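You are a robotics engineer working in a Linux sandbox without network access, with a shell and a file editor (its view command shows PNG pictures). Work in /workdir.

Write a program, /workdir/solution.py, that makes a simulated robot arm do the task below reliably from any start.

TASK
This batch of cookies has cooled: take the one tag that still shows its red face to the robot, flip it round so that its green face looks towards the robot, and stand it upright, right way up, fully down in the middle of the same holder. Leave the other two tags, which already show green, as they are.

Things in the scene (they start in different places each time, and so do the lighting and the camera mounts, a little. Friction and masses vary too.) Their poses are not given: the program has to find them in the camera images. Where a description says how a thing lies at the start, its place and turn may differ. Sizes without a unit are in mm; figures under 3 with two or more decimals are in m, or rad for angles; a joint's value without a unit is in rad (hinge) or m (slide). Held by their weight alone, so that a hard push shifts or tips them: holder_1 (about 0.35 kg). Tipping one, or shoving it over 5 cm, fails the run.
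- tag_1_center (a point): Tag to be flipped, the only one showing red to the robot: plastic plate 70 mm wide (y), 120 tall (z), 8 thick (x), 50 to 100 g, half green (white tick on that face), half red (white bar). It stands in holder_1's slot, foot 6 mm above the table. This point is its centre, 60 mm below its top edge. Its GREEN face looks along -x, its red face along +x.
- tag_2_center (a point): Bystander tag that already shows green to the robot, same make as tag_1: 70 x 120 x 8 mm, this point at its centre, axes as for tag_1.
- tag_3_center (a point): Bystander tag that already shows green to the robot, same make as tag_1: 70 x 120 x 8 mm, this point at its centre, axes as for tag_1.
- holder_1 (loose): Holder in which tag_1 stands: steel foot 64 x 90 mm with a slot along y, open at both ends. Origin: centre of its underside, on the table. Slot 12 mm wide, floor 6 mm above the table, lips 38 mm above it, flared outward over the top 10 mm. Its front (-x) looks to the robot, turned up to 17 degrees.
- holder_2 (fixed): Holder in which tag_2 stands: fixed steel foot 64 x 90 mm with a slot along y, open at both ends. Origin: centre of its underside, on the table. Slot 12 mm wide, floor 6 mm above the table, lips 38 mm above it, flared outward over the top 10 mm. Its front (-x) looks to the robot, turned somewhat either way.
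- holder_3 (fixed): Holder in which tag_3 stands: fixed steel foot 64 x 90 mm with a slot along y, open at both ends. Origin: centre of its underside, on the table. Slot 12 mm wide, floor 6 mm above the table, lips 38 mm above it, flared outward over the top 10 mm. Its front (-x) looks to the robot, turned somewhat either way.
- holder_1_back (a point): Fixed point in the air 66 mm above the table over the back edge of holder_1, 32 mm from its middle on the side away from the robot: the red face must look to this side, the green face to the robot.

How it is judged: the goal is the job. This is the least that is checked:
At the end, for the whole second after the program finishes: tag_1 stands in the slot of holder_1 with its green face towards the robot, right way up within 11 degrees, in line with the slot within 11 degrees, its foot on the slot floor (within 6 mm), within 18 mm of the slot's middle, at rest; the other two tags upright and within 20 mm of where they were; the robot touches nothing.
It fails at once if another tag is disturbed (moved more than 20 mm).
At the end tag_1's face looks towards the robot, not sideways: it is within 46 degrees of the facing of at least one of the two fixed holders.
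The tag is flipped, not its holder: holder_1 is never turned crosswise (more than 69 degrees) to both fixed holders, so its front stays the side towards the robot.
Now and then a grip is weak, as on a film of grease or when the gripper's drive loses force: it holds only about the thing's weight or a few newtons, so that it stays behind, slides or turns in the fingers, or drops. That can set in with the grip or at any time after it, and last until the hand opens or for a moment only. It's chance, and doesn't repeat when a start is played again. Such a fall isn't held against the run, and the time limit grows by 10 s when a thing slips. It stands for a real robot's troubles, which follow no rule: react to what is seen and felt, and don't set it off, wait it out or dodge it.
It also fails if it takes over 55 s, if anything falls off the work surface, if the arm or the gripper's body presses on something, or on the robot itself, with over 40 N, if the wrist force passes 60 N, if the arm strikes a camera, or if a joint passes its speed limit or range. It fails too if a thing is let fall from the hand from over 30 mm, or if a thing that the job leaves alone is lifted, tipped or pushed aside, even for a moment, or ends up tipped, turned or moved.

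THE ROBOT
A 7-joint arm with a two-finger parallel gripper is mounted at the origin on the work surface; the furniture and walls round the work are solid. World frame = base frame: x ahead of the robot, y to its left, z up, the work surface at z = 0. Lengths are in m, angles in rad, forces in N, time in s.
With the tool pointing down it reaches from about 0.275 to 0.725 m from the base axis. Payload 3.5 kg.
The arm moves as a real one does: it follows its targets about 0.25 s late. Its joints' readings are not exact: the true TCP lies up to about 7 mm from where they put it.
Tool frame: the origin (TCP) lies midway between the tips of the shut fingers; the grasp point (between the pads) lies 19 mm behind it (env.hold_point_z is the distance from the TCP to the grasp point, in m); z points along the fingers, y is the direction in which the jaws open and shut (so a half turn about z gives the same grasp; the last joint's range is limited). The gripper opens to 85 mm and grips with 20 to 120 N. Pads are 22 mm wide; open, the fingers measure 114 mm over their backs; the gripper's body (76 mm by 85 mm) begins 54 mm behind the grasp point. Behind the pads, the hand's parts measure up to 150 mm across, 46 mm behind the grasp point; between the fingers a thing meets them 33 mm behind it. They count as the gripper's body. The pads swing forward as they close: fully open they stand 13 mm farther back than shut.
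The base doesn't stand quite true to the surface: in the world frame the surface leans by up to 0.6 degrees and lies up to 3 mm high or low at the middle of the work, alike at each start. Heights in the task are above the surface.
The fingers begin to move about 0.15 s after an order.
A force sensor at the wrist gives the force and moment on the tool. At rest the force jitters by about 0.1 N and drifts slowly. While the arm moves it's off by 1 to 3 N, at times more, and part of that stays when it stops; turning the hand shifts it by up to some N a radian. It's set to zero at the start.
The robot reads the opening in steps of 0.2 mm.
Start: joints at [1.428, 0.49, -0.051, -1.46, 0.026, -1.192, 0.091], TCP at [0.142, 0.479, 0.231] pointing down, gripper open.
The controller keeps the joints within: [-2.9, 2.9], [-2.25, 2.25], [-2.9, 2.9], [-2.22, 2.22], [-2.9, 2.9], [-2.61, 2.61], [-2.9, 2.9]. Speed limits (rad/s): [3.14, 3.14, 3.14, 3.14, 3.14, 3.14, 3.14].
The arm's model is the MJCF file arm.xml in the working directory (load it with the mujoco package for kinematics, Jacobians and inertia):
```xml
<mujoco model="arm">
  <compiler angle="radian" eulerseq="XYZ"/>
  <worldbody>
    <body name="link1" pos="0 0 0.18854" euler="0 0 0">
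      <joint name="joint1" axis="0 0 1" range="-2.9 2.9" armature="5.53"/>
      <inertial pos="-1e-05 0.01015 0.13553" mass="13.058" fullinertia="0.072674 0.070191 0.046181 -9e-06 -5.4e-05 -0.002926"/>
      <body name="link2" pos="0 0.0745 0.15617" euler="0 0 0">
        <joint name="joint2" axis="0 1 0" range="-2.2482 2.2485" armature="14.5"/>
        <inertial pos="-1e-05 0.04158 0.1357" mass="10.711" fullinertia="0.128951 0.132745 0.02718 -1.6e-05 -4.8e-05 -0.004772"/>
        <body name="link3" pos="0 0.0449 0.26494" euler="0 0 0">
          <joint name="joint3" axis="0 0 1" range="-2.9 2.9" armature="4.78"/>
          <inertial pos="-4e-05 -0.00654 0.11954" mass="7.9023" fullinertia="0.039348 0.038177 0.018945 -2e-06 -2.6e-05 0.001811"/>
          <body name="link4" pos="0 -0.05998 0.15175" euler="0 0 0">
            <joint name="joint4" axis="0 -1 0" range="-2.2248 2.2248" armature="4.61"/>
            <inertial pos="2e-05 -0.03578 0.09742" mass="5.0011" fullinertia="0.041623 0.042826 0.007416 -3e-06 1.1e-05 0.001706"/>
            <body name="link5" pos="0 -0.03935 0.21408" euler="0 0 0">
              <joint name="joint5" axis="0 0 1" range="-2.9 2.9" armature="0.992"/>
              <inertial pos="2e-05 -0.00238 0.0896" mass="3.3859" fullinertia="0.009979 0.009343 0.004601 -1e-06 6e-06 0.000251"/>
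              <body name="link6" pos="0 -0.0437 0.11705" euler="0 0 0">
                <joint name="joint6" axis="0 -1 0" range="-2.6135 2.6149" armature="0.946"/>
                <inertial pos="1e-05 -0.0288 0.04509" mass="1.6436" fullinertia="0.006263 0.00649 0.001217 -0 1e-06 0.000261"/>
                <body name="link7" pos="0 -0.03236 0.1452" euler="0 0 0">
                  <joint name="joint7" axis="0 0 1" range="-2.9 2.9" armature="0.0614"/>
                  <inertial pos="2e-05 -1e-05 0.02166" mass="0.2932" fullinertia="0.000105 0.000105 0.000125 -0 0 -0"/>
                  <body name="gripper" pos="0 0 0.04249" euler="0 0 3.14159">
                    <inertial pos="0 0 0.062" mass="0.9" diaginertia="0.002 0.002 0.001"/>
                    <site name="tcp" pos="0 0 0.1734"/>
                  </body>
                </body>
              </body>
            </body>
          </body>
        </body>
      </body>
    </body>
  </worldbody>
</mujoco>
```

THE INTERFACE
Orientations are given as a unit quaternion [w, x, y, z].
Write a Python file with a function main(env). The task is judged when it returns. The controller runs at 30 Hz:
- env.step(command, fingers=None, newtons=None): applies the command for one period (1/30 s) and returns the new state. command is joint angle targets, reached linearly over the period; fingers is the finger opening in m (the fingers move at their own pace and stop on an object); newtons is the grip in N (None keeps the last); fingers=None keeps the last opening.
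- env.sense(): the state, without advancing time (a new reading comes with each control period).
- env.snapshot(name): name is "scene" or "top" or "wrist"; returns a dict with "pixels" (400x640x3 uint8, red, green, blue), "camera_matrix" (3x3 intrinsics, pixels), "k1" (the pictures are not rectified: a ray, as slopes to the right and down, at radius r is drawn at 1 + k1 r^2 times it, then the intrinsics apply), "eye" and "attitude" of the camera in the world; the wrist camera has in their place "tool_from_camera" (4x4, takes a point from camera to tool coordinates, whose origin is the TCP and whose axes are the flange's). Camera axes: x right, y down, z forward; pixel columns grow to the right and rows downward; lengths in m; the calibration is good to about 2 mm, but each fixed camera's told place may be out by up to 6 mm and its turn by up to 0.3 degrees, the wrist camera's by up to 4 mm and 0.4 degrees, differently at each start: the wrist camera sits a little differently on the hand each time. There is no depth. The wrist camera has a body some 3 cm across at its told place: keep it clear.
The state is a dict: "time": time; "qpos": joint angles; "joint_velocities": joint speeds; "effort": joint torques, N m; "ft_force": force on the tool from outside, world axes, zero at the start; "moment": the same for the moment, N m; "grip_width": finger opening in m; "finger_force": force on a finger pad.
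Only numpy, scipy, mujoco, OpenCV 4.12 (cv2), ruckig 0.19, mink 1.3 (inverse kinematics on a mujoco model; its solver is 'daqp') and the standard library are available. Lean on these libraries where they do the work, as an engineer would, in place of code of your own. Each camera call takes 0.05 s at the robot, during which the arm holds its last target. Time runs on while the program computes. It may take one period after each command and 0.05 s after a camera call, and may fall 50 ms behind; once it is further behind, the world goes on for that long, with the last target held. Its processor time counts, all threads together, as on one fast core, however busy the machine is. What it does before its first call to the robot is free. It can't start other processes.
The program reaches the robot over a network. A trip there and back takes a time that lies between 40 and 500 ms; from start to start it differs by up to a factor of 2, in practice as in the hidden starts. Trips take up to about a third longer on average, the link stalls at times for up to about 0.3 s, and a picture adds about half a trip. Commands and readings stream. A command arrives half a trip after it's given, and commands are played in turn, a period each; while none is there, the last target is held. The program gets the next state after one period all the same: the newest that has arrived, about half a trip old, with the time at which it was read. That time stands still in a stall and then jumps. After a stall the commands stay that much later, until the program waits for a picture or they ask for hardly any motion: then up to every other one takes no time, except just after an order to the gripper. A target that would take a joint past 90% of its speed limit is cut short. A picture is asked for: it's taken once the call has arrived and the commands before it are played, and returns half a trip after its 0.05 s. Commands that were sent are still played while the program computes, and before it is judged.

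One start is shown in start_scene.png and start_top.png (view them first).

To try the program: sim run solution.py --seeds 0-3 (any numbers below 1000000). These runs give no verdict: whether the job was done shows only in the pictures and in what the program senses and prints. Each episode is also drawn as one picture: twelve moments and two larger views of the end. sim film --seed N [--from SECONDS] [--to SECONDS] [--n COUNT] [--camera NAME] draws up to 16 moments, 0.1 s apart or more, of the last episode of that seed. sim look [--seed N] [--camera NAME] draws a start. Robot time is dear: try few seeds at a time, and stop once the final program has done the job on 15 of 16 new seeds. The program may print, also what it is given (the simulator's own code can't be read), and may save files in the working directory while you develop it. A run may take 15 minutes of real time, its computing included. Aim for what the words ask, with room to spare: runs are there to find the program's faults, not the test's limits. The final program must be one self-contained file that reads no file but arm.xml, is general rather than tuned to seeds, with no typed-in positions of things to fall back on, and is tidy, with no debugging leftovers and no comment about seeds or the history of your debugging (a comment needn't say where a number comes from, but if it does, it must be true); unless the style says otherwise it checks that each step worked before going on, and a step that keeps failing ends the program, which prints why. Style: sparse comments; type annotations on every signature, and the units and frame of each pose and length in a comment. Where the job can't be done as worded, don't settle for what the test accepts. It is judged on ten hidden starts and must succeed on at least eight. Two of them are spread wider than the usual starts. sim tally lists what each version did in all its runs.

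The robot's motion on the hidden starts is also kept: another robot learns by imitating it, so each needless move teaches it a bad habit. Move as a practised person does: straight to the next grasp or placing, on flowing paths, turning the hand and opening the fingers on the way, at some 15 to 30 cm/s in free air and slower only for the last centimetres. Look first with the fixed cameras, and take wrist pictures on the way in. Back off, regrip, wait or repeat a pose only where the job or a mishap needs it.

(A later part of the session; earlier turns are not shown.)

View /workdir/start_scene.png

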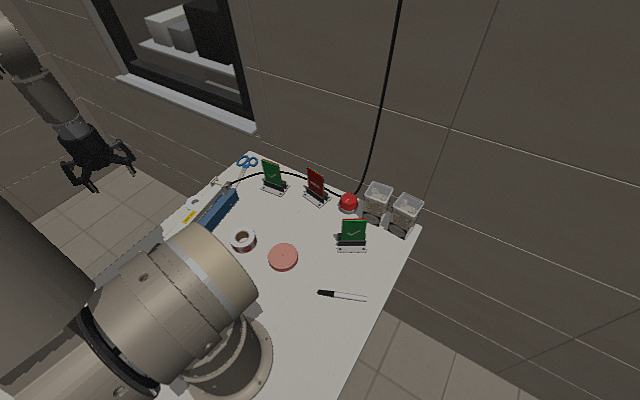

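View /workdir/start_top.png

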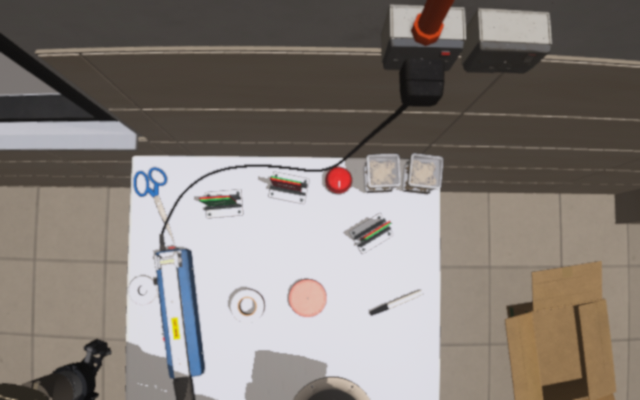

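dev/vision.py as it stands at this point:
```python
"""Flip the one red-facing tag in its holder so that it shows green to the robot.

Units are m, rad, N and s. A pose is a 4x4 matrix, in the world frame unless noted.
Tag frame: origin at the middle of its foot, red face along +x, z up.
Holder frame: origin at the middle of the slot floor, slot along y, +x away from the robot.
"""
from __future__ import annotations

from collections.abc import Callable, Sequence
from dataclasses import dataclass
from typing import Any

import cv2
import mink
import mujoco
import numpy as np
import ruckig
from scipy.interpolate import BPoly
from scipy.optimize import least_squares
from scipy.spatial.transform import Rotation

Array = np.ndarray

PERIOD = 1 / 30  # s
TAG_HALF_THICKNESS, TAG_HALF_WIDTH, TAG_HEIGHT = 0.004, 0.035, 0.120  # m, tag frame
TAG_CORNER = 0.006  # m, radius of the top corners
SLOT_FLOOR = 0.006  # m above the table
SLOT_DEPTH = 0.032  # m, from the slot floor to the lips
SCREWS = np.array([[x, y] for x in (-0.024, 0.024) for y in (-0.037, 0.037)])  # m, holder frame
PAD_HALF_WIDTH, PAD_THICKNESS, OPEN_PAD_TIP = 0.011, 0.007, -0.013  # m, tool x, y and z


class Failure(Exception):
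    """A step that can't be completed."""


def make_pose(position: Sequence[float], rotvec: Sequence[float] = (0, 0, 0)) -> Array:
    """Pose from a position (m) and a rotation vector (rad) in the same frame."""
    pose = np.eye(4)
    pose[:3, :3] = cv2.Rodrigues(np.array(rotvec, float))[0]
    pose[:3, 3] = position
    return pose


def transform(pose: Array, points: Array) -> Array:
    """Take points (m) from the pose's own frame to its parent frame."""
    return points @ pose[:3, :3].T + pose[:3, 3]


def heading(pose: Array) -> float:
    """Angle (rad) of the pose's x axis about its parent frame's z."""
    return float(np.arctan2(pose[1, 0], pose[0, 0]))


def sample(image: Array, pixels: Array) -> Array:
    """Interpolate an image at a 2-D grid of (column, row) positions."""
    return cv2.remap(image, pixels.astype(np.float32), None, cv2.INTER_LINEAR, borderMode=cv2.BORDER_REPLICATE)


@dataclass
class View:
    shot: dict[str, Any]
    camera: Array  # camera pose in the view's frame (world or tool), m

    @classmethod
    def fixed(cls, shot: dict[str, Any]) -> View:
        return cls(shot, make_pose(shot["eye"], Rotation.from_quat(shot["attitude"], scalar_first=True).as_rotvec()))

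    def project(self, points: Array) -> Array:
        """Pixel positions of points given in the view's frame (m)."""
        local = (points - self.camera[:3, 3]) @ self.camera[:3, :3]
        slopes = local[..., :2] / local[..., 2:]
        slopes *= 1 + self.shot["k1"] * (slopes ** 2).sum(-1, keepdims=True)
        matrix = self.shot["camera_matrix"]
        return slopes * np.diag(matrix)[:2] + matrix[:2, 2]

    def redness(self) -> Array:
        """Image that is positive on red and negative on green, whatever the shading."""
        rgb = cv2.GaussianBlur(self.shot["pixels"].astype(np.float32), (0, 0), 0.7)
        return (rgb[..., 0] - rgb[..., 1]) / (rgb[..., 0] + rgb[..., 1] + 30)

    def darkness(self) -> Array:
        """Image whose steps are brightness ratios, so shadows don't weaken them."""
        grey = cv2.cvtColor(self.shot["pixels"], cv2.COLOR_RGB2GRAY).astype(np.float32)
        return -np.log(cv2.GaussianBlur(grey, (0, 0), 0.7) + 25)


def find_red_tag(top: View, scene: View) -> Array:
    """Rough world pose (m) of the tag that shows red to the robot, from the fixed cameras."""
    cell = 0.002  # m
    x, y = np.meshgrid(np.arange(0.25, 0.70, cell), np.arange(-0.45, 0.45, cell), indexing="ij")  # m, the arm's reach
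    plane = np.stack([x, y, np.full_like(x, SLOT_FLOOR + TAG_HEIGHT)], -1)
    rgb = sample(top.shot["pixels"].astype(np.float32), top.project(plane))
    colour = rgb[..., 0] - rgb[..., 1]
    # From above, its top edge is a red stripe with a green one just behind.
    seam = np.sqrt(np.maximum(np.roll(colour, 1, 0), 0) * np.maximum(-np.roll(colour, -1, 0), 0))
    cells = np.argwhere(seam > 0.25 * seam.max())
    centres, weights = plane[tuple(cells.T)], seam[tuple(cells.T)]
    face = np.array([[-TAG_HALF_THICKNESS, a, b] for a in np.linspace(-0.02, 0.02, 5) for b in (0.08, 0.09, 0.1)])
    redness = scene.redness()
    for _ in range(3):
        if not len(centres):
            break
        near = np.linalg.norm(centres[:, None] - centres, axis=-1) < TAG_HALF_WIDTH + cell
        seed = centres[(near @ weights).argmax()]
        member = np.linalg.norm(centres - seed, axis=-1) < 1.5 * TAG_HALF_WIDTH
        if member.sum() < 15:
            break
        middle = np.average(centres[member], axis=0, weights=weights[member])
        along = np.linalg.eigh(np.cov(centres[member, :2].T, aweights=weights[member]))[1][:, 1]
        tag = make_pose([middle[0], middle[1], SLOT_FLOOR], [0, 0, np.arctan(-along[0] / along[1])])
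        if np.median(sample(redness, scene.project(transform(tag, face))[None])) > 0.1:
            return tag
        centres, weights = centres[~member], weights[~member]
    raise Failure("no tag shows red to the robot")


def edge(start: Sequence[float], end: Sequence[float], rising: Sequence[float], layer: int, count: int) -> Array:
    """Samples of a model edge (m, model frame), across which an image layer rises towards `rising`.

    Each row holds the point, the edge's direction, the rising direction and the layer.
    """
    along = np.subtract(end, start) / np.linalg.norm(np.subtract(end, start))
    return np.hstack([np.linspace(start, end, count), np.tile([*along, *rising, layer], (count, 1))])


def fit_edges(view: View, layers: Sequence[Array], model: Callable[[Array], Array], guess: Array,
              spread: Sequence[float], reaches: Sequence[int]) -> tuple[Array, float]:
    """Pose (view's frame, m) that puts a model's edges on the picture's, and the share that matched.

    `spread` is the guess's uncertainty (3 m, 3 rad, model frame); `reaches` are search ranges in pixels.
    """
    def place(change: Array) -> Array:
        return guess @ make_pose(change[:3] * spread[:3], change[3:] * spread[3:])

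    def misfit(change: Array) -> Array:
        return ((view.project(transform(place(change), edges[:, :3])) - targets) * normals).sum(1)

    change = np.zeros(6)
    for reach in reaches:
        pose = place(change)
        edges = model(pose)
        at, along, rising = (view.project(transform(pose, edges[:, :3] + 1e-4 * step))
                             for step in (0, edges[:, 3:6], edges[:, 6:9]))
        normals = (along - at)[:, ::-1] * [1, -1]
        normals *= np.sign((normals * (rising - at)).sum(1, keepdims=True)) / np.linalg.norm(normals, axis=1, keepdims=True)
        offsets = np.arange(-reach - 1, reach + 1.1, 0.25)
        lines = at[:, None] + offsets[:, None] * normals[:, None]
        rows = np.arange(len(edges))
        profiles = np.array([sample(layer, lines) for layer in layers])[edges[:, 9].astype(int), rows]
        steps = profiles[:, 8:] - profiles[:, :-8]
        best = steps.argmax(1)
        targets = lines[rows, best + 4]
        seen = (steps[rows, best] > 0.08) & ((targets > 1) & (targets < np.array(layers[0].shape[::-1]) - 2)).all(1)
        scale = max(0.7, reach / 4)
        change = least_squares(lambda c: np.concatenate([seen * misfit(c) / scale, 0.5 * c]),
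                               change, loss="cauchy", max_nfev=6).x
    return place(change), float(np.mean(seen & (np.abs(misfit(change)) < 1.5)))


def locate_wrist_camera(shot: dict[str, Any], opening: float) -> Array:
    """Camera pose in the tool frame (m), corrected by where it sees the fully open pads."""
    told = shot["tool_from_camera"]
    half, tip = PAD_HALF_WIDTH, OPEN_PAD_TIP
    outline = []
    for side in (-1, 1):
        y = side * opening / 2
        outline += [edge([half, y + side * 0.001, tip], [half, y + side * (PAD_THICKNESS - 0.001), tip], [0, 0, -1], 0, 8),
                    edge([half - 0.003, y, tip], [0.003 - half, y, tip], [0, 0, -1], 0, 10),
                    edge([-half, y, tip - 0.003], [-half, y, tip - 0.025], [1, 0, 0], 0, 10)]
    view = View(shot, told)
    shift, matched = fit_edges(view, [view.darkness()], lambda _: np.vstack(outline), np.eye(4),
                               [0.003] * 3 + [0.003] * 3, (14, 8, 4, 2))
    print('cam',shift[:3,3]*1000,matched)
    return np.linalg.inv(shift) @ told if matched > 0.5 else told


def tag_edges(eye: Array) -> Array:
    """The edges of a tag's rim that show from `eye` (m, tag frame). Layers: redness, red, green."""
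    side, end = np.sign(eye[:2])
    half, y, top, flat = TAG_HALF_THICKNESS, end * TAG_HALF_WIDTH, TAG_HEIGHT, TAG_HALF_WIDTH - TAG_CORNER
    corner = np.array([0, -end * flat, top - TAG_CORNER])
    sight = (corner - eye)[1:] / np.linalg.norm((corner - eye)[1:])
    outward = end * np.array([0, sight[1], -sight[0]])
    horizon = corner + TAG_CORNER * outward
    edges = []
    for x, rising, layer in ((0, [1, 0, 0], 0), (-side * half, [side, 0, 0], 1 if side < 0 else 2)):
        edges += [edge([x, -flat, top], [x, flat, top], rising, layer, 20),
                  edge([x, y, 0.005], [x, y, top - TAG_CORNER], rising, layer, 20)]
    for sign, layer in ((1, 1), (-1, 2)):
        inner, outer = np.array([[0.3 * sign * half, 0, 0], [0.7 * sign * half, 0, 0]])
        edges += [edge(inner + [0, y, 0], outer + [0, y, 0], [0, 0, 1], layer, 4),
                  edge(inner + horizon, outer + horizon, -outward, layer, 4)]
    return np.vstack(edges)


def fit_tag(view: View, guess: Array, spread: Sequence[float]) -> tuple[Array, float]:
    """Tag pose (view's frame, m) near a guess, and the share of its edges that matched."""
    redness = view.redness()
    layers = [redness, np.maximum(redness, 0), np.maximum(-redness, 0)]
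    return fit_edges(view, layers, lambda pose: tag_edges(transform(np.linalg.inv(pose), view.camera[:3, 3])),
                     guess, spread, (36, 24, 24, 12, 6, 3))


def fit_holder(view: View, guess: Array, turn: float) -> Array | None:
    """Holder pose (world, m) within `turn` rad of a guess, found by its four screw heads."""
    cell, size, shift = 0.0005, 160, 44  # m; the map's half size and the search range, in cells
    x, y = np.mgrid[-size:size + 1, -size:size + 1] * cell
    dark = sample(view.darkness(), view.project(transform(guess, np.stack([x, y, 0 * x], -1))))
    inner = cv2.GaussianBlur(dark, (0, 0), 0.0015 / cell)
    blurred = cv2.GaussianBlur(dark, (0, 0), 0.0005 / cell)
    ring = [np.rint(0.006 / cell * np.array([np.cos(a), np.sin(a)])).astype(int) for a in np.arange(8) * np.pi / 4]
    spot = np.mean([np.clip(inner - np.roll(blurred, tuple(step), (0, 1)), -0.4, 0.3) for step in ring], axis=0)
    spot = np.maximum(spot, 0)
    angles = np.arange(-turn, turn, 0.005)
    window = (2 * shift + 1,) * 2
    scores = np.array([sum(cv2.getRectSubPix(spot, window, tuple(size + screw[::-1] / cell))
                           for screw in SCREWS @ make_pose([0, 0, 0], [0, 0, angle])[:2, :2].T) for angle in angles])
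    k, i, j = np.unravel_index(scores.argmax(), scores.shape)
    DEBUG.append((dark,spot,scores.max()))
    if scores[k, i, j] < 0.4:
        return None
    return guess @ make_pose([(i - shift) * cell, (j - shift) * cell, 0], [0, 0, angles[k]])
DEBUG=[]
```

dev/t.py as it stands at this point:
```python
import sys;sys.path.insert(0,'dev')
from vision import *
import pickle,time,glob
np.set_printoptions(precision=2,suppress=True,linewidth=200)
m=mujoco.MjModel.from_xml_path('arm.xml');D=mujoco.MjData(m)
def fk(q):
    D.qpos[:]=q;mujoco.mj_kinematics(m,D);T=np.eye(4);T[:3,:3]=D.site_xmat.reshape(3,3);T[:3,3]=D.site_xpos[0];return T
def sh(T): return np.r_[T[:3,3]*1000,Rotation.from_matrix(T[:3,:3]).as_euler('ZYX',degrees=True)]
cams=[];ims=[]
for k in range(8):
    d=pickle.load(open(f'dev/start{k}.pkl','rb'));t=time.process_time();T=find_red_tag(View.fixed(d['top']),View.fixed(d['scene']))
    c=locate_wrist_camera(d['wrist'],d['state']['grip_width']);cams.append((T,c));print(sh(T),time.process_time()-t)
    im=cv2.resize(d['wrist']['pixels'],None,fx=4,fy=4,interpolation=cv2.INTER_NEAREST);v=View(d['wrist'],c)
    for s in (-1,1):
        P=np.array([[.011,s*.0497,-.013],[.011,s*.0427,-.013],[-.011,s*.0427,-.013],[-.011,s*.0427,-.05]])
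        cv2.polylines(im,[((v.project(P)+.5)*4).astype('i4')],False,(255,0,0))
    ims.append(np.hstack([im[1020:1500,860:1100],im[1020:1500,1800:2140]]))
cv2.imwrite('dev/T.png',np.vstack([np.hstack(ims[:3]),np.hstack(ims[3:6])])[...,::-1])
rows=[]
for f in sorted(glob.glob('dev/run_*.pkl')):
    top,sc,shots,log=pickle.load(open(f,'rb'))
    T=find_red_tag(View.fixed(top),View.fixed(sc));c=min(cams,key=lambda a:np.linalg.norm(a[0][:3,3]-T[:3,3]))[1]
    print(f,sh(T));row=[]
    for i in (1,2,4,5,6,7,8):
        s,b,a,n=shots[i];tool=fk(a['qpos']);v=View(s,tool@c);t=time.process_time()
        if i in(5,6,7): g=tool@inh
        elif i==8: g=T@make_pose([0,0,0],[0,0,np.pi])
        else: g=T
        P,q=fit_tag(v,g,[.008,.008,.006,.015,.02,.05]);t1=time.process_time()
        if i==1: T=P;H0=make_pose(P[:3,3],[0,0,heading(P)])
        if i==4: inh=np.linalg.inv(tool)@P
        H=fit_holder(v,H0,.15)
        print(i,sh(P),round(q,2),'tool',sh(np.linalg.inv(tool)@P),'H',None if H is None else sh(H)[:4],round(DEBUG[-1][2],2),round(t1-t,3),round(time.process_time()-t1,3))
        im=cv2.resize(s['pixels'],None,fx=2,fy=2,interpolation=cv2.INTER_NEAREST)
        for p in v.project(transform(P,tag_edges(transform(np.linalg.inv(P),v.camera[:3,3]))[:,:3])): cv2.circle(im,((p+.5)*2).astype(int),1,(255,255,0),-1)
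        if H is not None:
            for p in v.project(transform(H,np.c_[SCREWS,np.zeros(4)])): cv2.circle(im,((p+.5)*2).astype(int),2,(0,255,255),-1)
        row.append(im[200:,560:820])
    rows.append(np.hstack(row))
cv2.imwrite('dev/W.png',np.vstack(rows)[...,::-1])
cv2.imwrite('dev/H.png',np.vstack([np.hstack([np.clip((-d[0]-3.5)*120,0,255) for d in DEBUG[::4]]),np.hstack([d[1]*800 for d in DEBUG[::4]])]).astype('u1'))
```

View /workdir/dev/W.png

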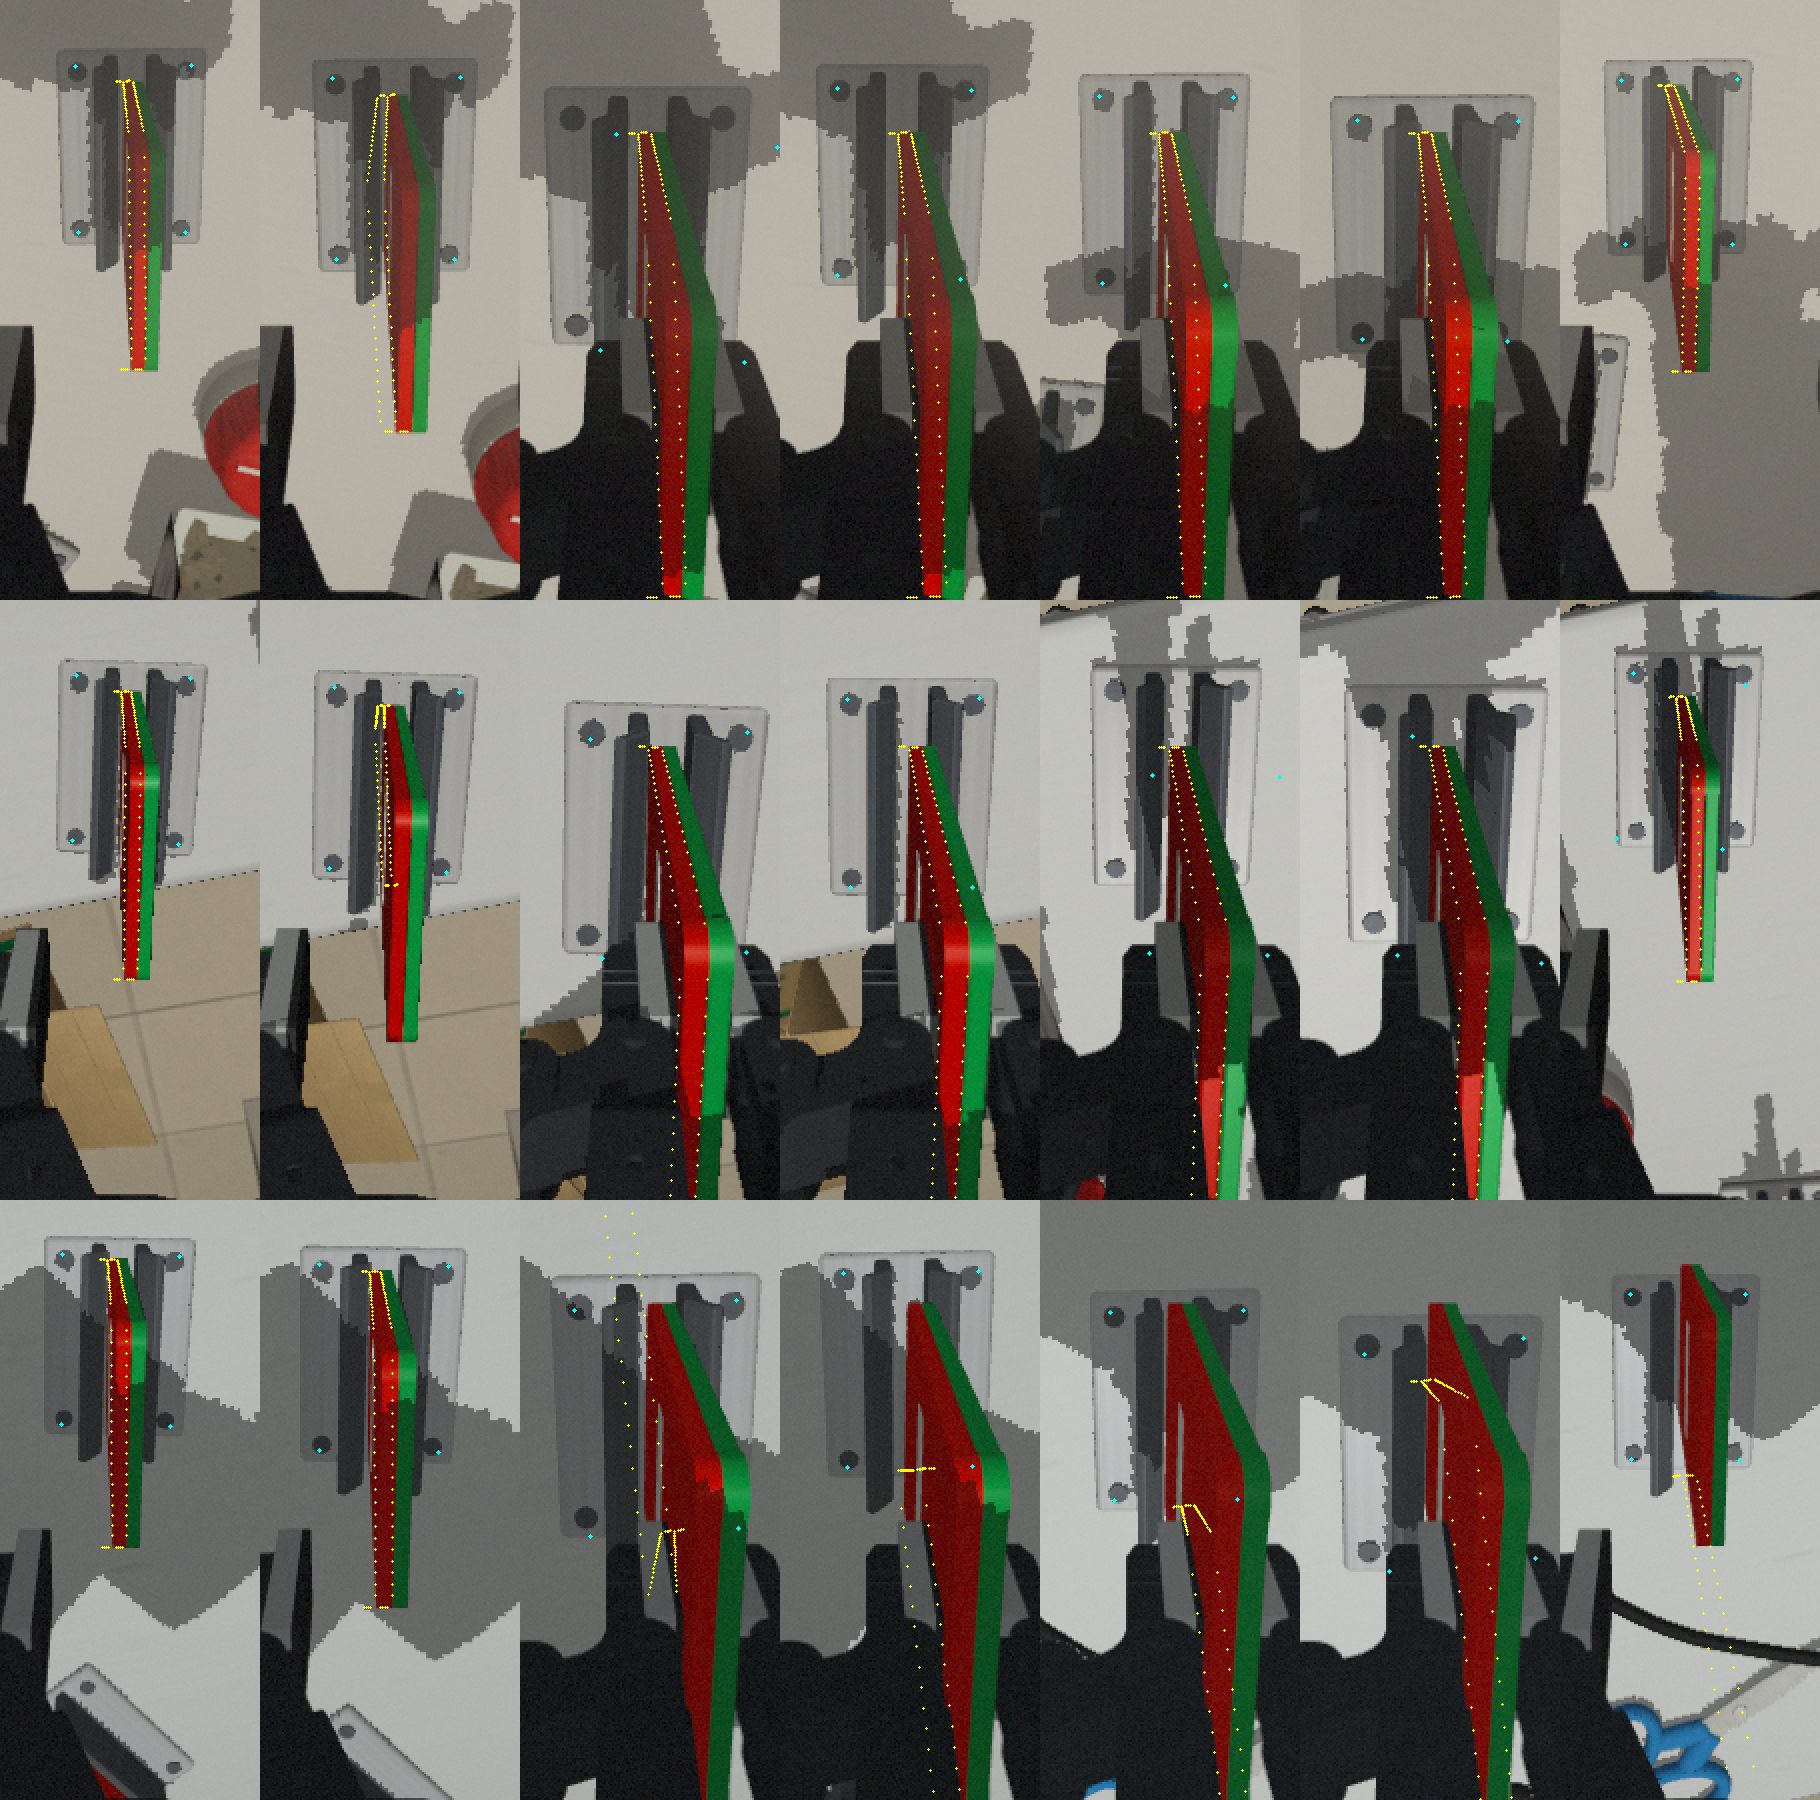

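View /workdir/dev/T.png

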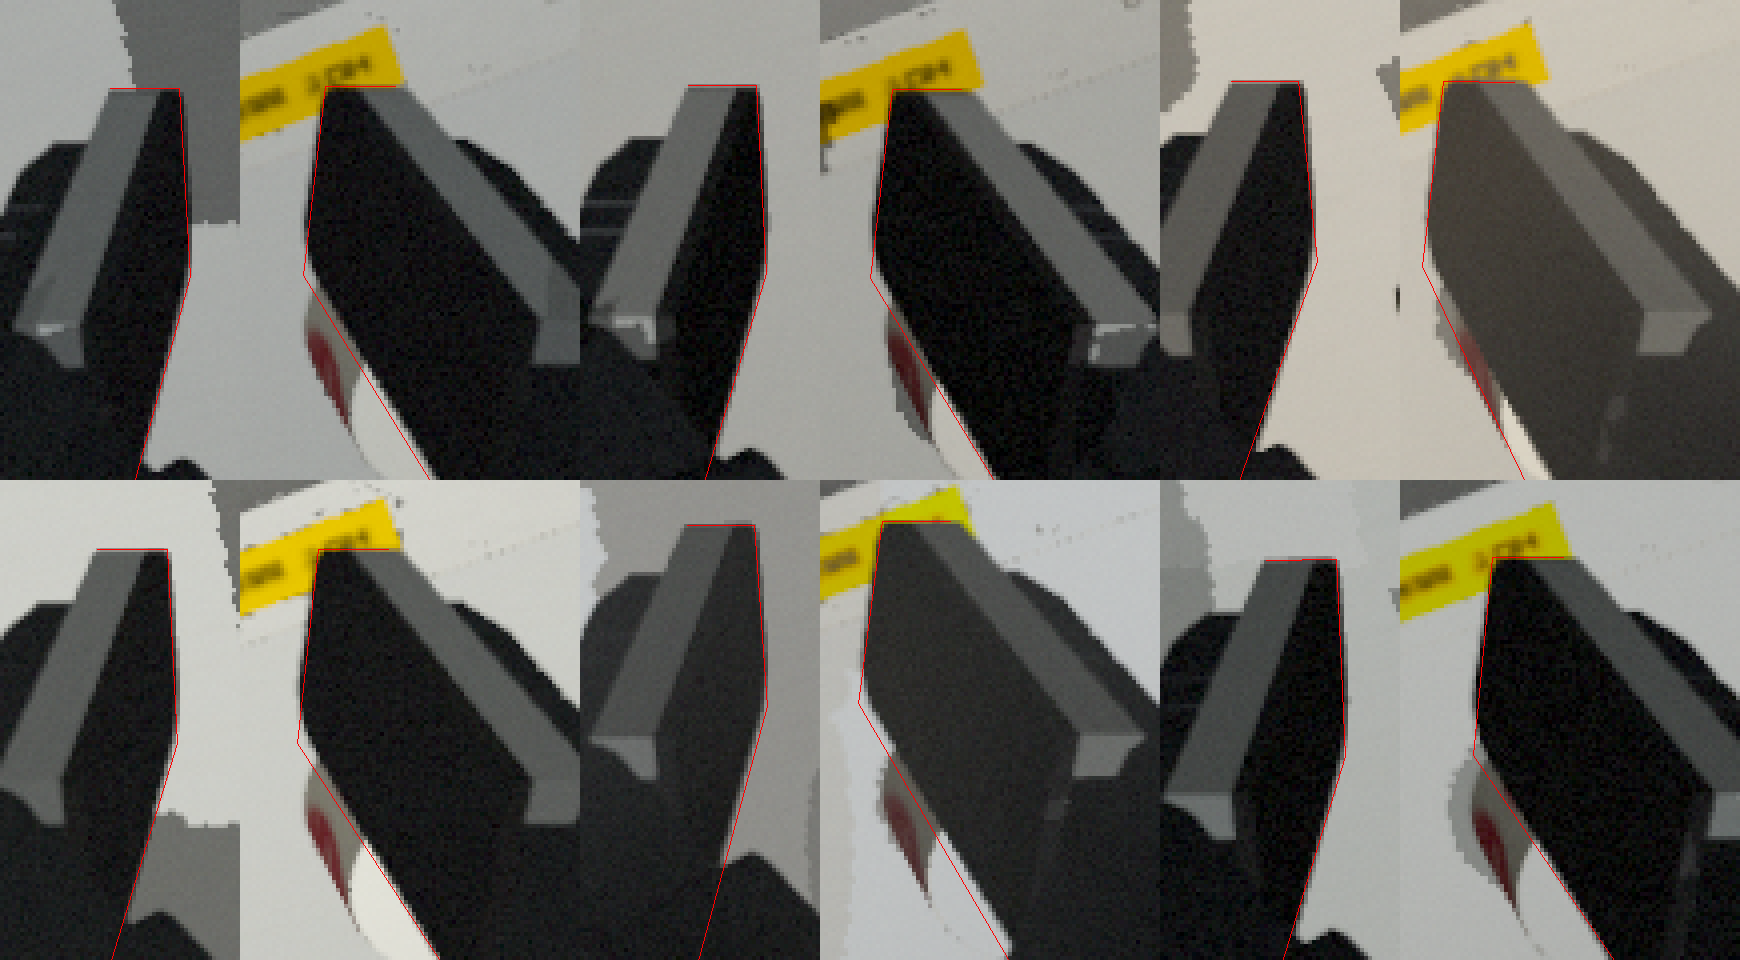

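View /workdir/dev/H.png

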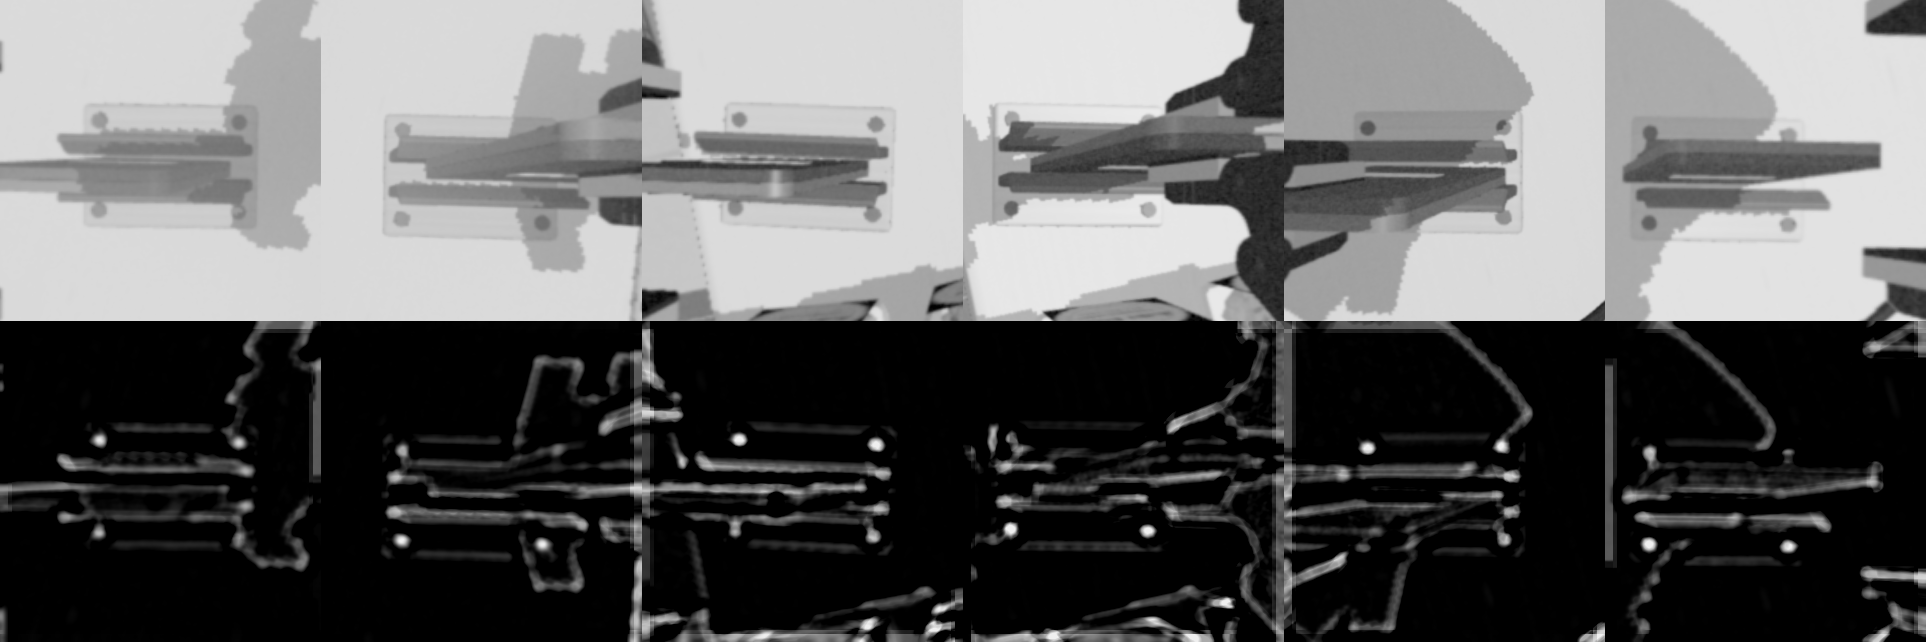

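```bash
cd /workdir; python - <<'E'
s=open('dev/vision.py').read()
s=s.replace("[0, 0, np.arctan(-along[0] / along[1])])","[0, 0, np.pi - np.arctan(along[0] / along[1])])").replace("[[-TAG_HALF_THICKNESS, a, b]","[[TAG_HALF_THICKNESS, a, b]")
a=s.index("    inner = cv2.GaussianBlur(dark");b=s.index("    angles = np.arange(-turn")
s=s[:a]+'''    slope = np.array(np.gradient(cv2.GaussianBlur(dark, (0, 0), 1.0)))
    slope /= np.linalg.norm(slope, axis=0) + 0.02
    offsets = np.mgrid[-12:13, -12:13] * cell
    radius = np.linalg.norm(offsets, axis=0)
    ring = np.exp(-((radius - SCREW_RADIUS) / 0.0007) ** 2)
    inward = -offsets / (radius + 1e-9) * ring / ring.sum()
    spot = np.maximum(sum(cv2.filter2D(slope[axis], -1, inward[axis]) for axis in (0, 1)), 0) ** 2
'''+s[b:]
s=s.replace("PAD_HALF_WIDTH, PAD_T","SCREW_RADIUS = 0.004  # m\nPAD_HALF_WIDTH, PAD_T",1).replace("(36, 24, 24, 12, 6, 3)","(48, 48, 24, 12, 6, 3)").replace("for x in (-0.024, 0.024) for y in (-0.037, 0.037)","for x in (-0.023, 0.023) for y in (-0.036, 0.036)")
open('dev/vision.py','w').write(s)
s=open('dev/t.py').read()
s=s.replace("[0,0,heading(P)])","[0,0,heading(P)+np.pi])").replace("d[1]*800","d[1]*400").replace("if i in(5,6,7): g=tool@inh","if i in(5,6,7): g=tool@inh\n        elif i==4: g=tool@make_pose([(np.linalg.inv(tool)@T)[0,3],0,(np.linalg.inv(tool)@T)[2,3]],[0,0,0])@np.array([[0,1,0,0],[-1,0,0,0],[0,0,1,0],[0,0,0,1.]])@np.diag([1,-1,-1,1.])")
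s=s.replace("        im=cv2.resize(s['pixels'],None,fx=2","""        if i==1:
            sp=DEBUG[-1][1];pk=np.argwhere((sp==cv2.dilate(sp,np.ones((15,15))))&(sp>.2));print('   peaks',[((p-160)*.5).tolist()+[round(float(sp[tuple(p)]),2)] for p in pk])
        im=cv2.resize(s['pixels'],None,fx=2""")
open('dev/t.py','w').write(s)
E
OMP_NUM_THREADS=1 python dev/t.py | tail -n +17
```

View /workdir/dev/W.png

View /workdir/dev/H.png

```text
dev/run_0.466_0.108.pkl [ 465.18  110.77    6.   -165.48    0.      0.  ]
1 [ 465.65  108.05    4.96 -166.46   -1.25   -0.57] 1.0 tool [ -0.05  -0.36 170.01 -88.53   1.25 179.44] H [464.46 110.85   4.96  14.4 ] 1.48 0.019 0.021
   peaks [[-24.5, 38.5, 0.52], [-23.5, -34.0, 0.55], [-10.0, 42.0, 0.25], [-9.0, -49.0, 0.25], [8.5, 42.5, 0.24], [17.0, -50.5, 0.26], [22.5, 40.0, 0.25], [24.0, -33.0, 0.36], [27.0, 40.0, 0.21]]
2 [ 466.7   108.12    5.49 -166.34   -1.23   -0.31] 1.0 tool [ -0.36   0.51 139.72 -88.63   1.24 179.71] H [465.43 111.08   4.96  14.68] 1.57 0.019 0.021
4 [ 465.4   103.7    -6.89 -165.98   -2.44   -1.29] 0.92 tool [ -3.83  -1.92  91.93 -89.01   2.47 178.7 ] H [461.41 108.57   4.96  13.54] 1.32 0.021 0.02
5 [ 465.02  103.91   40.15 -165.87   -2.47   -1.25] 0.91 tool [ -3.73  -1.85  91.52 -89.13   2.44 178.75] H [459.83 108.71   4.96  13.54] 1.35 0.021 0.02
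6 [467.71 109.83  51.07  13.65  -2.14  -0.59] 0.9 tool [ -1.27  -2.14  80.9  -88.61   2.14 179.41] H [469.79 110.08   4.96  14.4 ] 1.2 0.02 0.02
7 [467.81 109.99   5.28  13.62  -2.17  -0.43] 0.92 tool [ -1.31  -2.19  80.77 -88.6    2.16 179.56] H [467.47 109.01   4.96  14.4 ] 1.07 0.019 0.022
8 [473.53 111.34   5.54  13.48  -3.84   0.42] 0.99 tool [  -1.56   -8.47  169.11  -88.51    3.87 -179.56] H [471.61 111.03   4.96  14.11] 1.53 0.022 0.02
dev/run_0.478_-0.186.pkl [ 477.33 -188.16    6.    167.86    0.      0.  ]
1 [ 480.39 -178.78    2.16  166.99    0.75   -4.27] 1.0 tool [  7.53   0.81 172.86 -88.97  -0.75 175.73] H [ 480.84 -176.83    2.16  -13.87] 2.03 0.022 0.02
   peaks [[-24.0, -33.5, 0.67], [-23.0, 38.0, 0.67], [-10.0, -49.5, 0.32], [-9.5, -35.5, 0.21], [-9.0, 35.0, 0.24], [-8.5, 40.5, 0.32], [0.0, 30.5, 0.33], [10.0, 41.0, 0.37], [16.0, -52.5, 0.29], [16.0, -42.5, 0.23], [16.5, -19.5, 0.21], [23.0, -34.5, 0.37], [24.5, 37.5, 0.46], [70.0, 71.0, 0.4], [70.5, 37.0, 0.32], [72.5, -50.5, 0.2], [77.5, -19.0, 0.28]]
2 [ 479.93 -181.06    2.82  167.07    0.86   -3.99] 1.0 tool [  5.17   0.63 142.46 -89.05  -0.84 176.  ] H [ 479.9  -178.66    2.16  -13.87] 2.1 0.019 0.02
4 [ 478.68 -185.79    0.73  167.72   -0.25   -4.47] 0.92 tool [  0.43   0.58  84.32 -89.72   0.26 175.52] H [ 478.78 -183.53    2.16  -14.44] 1.61 0.022 0.021
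5 [ 479.72 -189.96   25.23  168.89   -0.82   -6.59] 0.83 tool [ -3.39   2.78 106.46 -90.9    0.8  173.41] H [ 478.22 -179.3     2.16  -12.15] 1.68 0.025 0.02
6 [ 470.39 -169.41  -34.77   -5.07   -0.95   -8.68] 0.57 tool [-14.82  10.78 166.75 -96.92   0.96 171.32] H [ 474.05 -197.32    2.16  -12.15] 1.48 0.024 0.021
7 [ 477.31 -186.37    2.26  -12.26   -0.25   -4.44] 0.85 tool [  0.57   0.68  83.79 -89.75   0.24 175.55] H [ 474.73 -194.4     2.16  -12.15] 1.73 0.024 0.02
8 [ 477.6  -191.78    2.71  -12.13   -0.43   -2.98] 1.0 tool [  5.29  -1.18 171.94 -89.9    0.46 177.05] H [ 474.46 -199.99    2.16  -11.58] 1.52 0.023 0.02
dev/run_0.492_0.240.pkl [492.3  242.05   6.   163.47   0.     0.  ]
1 [492.18 258.89   6.3  164.26   0.15  -3.57] 1.0 tool [ 18.45  -4.85 168.72 -89.25  -0.14 176.41] H [492.12 256.83   6.3  -15.74] 2.01 0.023 0.021
   peaks [[-23.0, -37.5, 0.64], [-22.5, 34.0, 0.65], [-13.0, -55.0, 0.28], [-8.0, 37.5, 0.28], [0.0, 30.5, 0.35], [1.0, 12.0, 0.2], [2.5, -35.5, 0.2], [3.0, -79.0, 0.21], [10.5, 37.5, 0.33], [16.5, -54.0, 0.26], [16.5, -20.5, 0.22], [17.0, -13.5, 0.34], [24.0, -38.0, 0.48], [24.5, 34.0, 0.42]]
2 [491.93 257.2    6.3  164.27   0.18  -3.63] 1.0 tool [ 16.57  -4.69 138.99 -89.26  -0.16 176.37] H [492.19 255.25   6.3  -15.74] 1.93 0.018 0.021
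4 [495.33 251.52  -0.58 165.06  -0.9   -4.27] 0.93 tool [ 11.83   0.3   85.58 -90.04   0.9  175.75] H [493.03 250.86   6.3  -14.59] 1.58 0.022 0.021
5 [495.29 250.74  39.   165.24  -1.48  -5.28] 0.91 tool [ 11.46   0.46  92.68 -90.25   1.47 174.7 ] H [493.36 253.88   6.3  -14.88] 1.58 0.023 0.02
6 [488.69 227.9   47.13 -14.98  -0.98  -4.43] 0.93 tool [ 12.51   0.14  84.92 -89.99   0.97 175.56] H [490.53 240.13   6.3  -14.31] 1.69 0.024 0.02
7 [488.42 228.4    0.61 -15.02  -0.9   -4.37] 0.94 tool [ 12.33   0.4   85.46 -89.98   0.9  175.61] H [493.13 242.     6.3  -15.74] 1.64 0.025 0.021
8 [486.96 224.74   7.13 -15.48  -0.36  -1.23] 1.0 tool [ 15.78   0.88 167.52 -89.53   0.37 178.8 ] H [492.66 238.49   6.3  -15.74] 1.72 0.022 0.021
```

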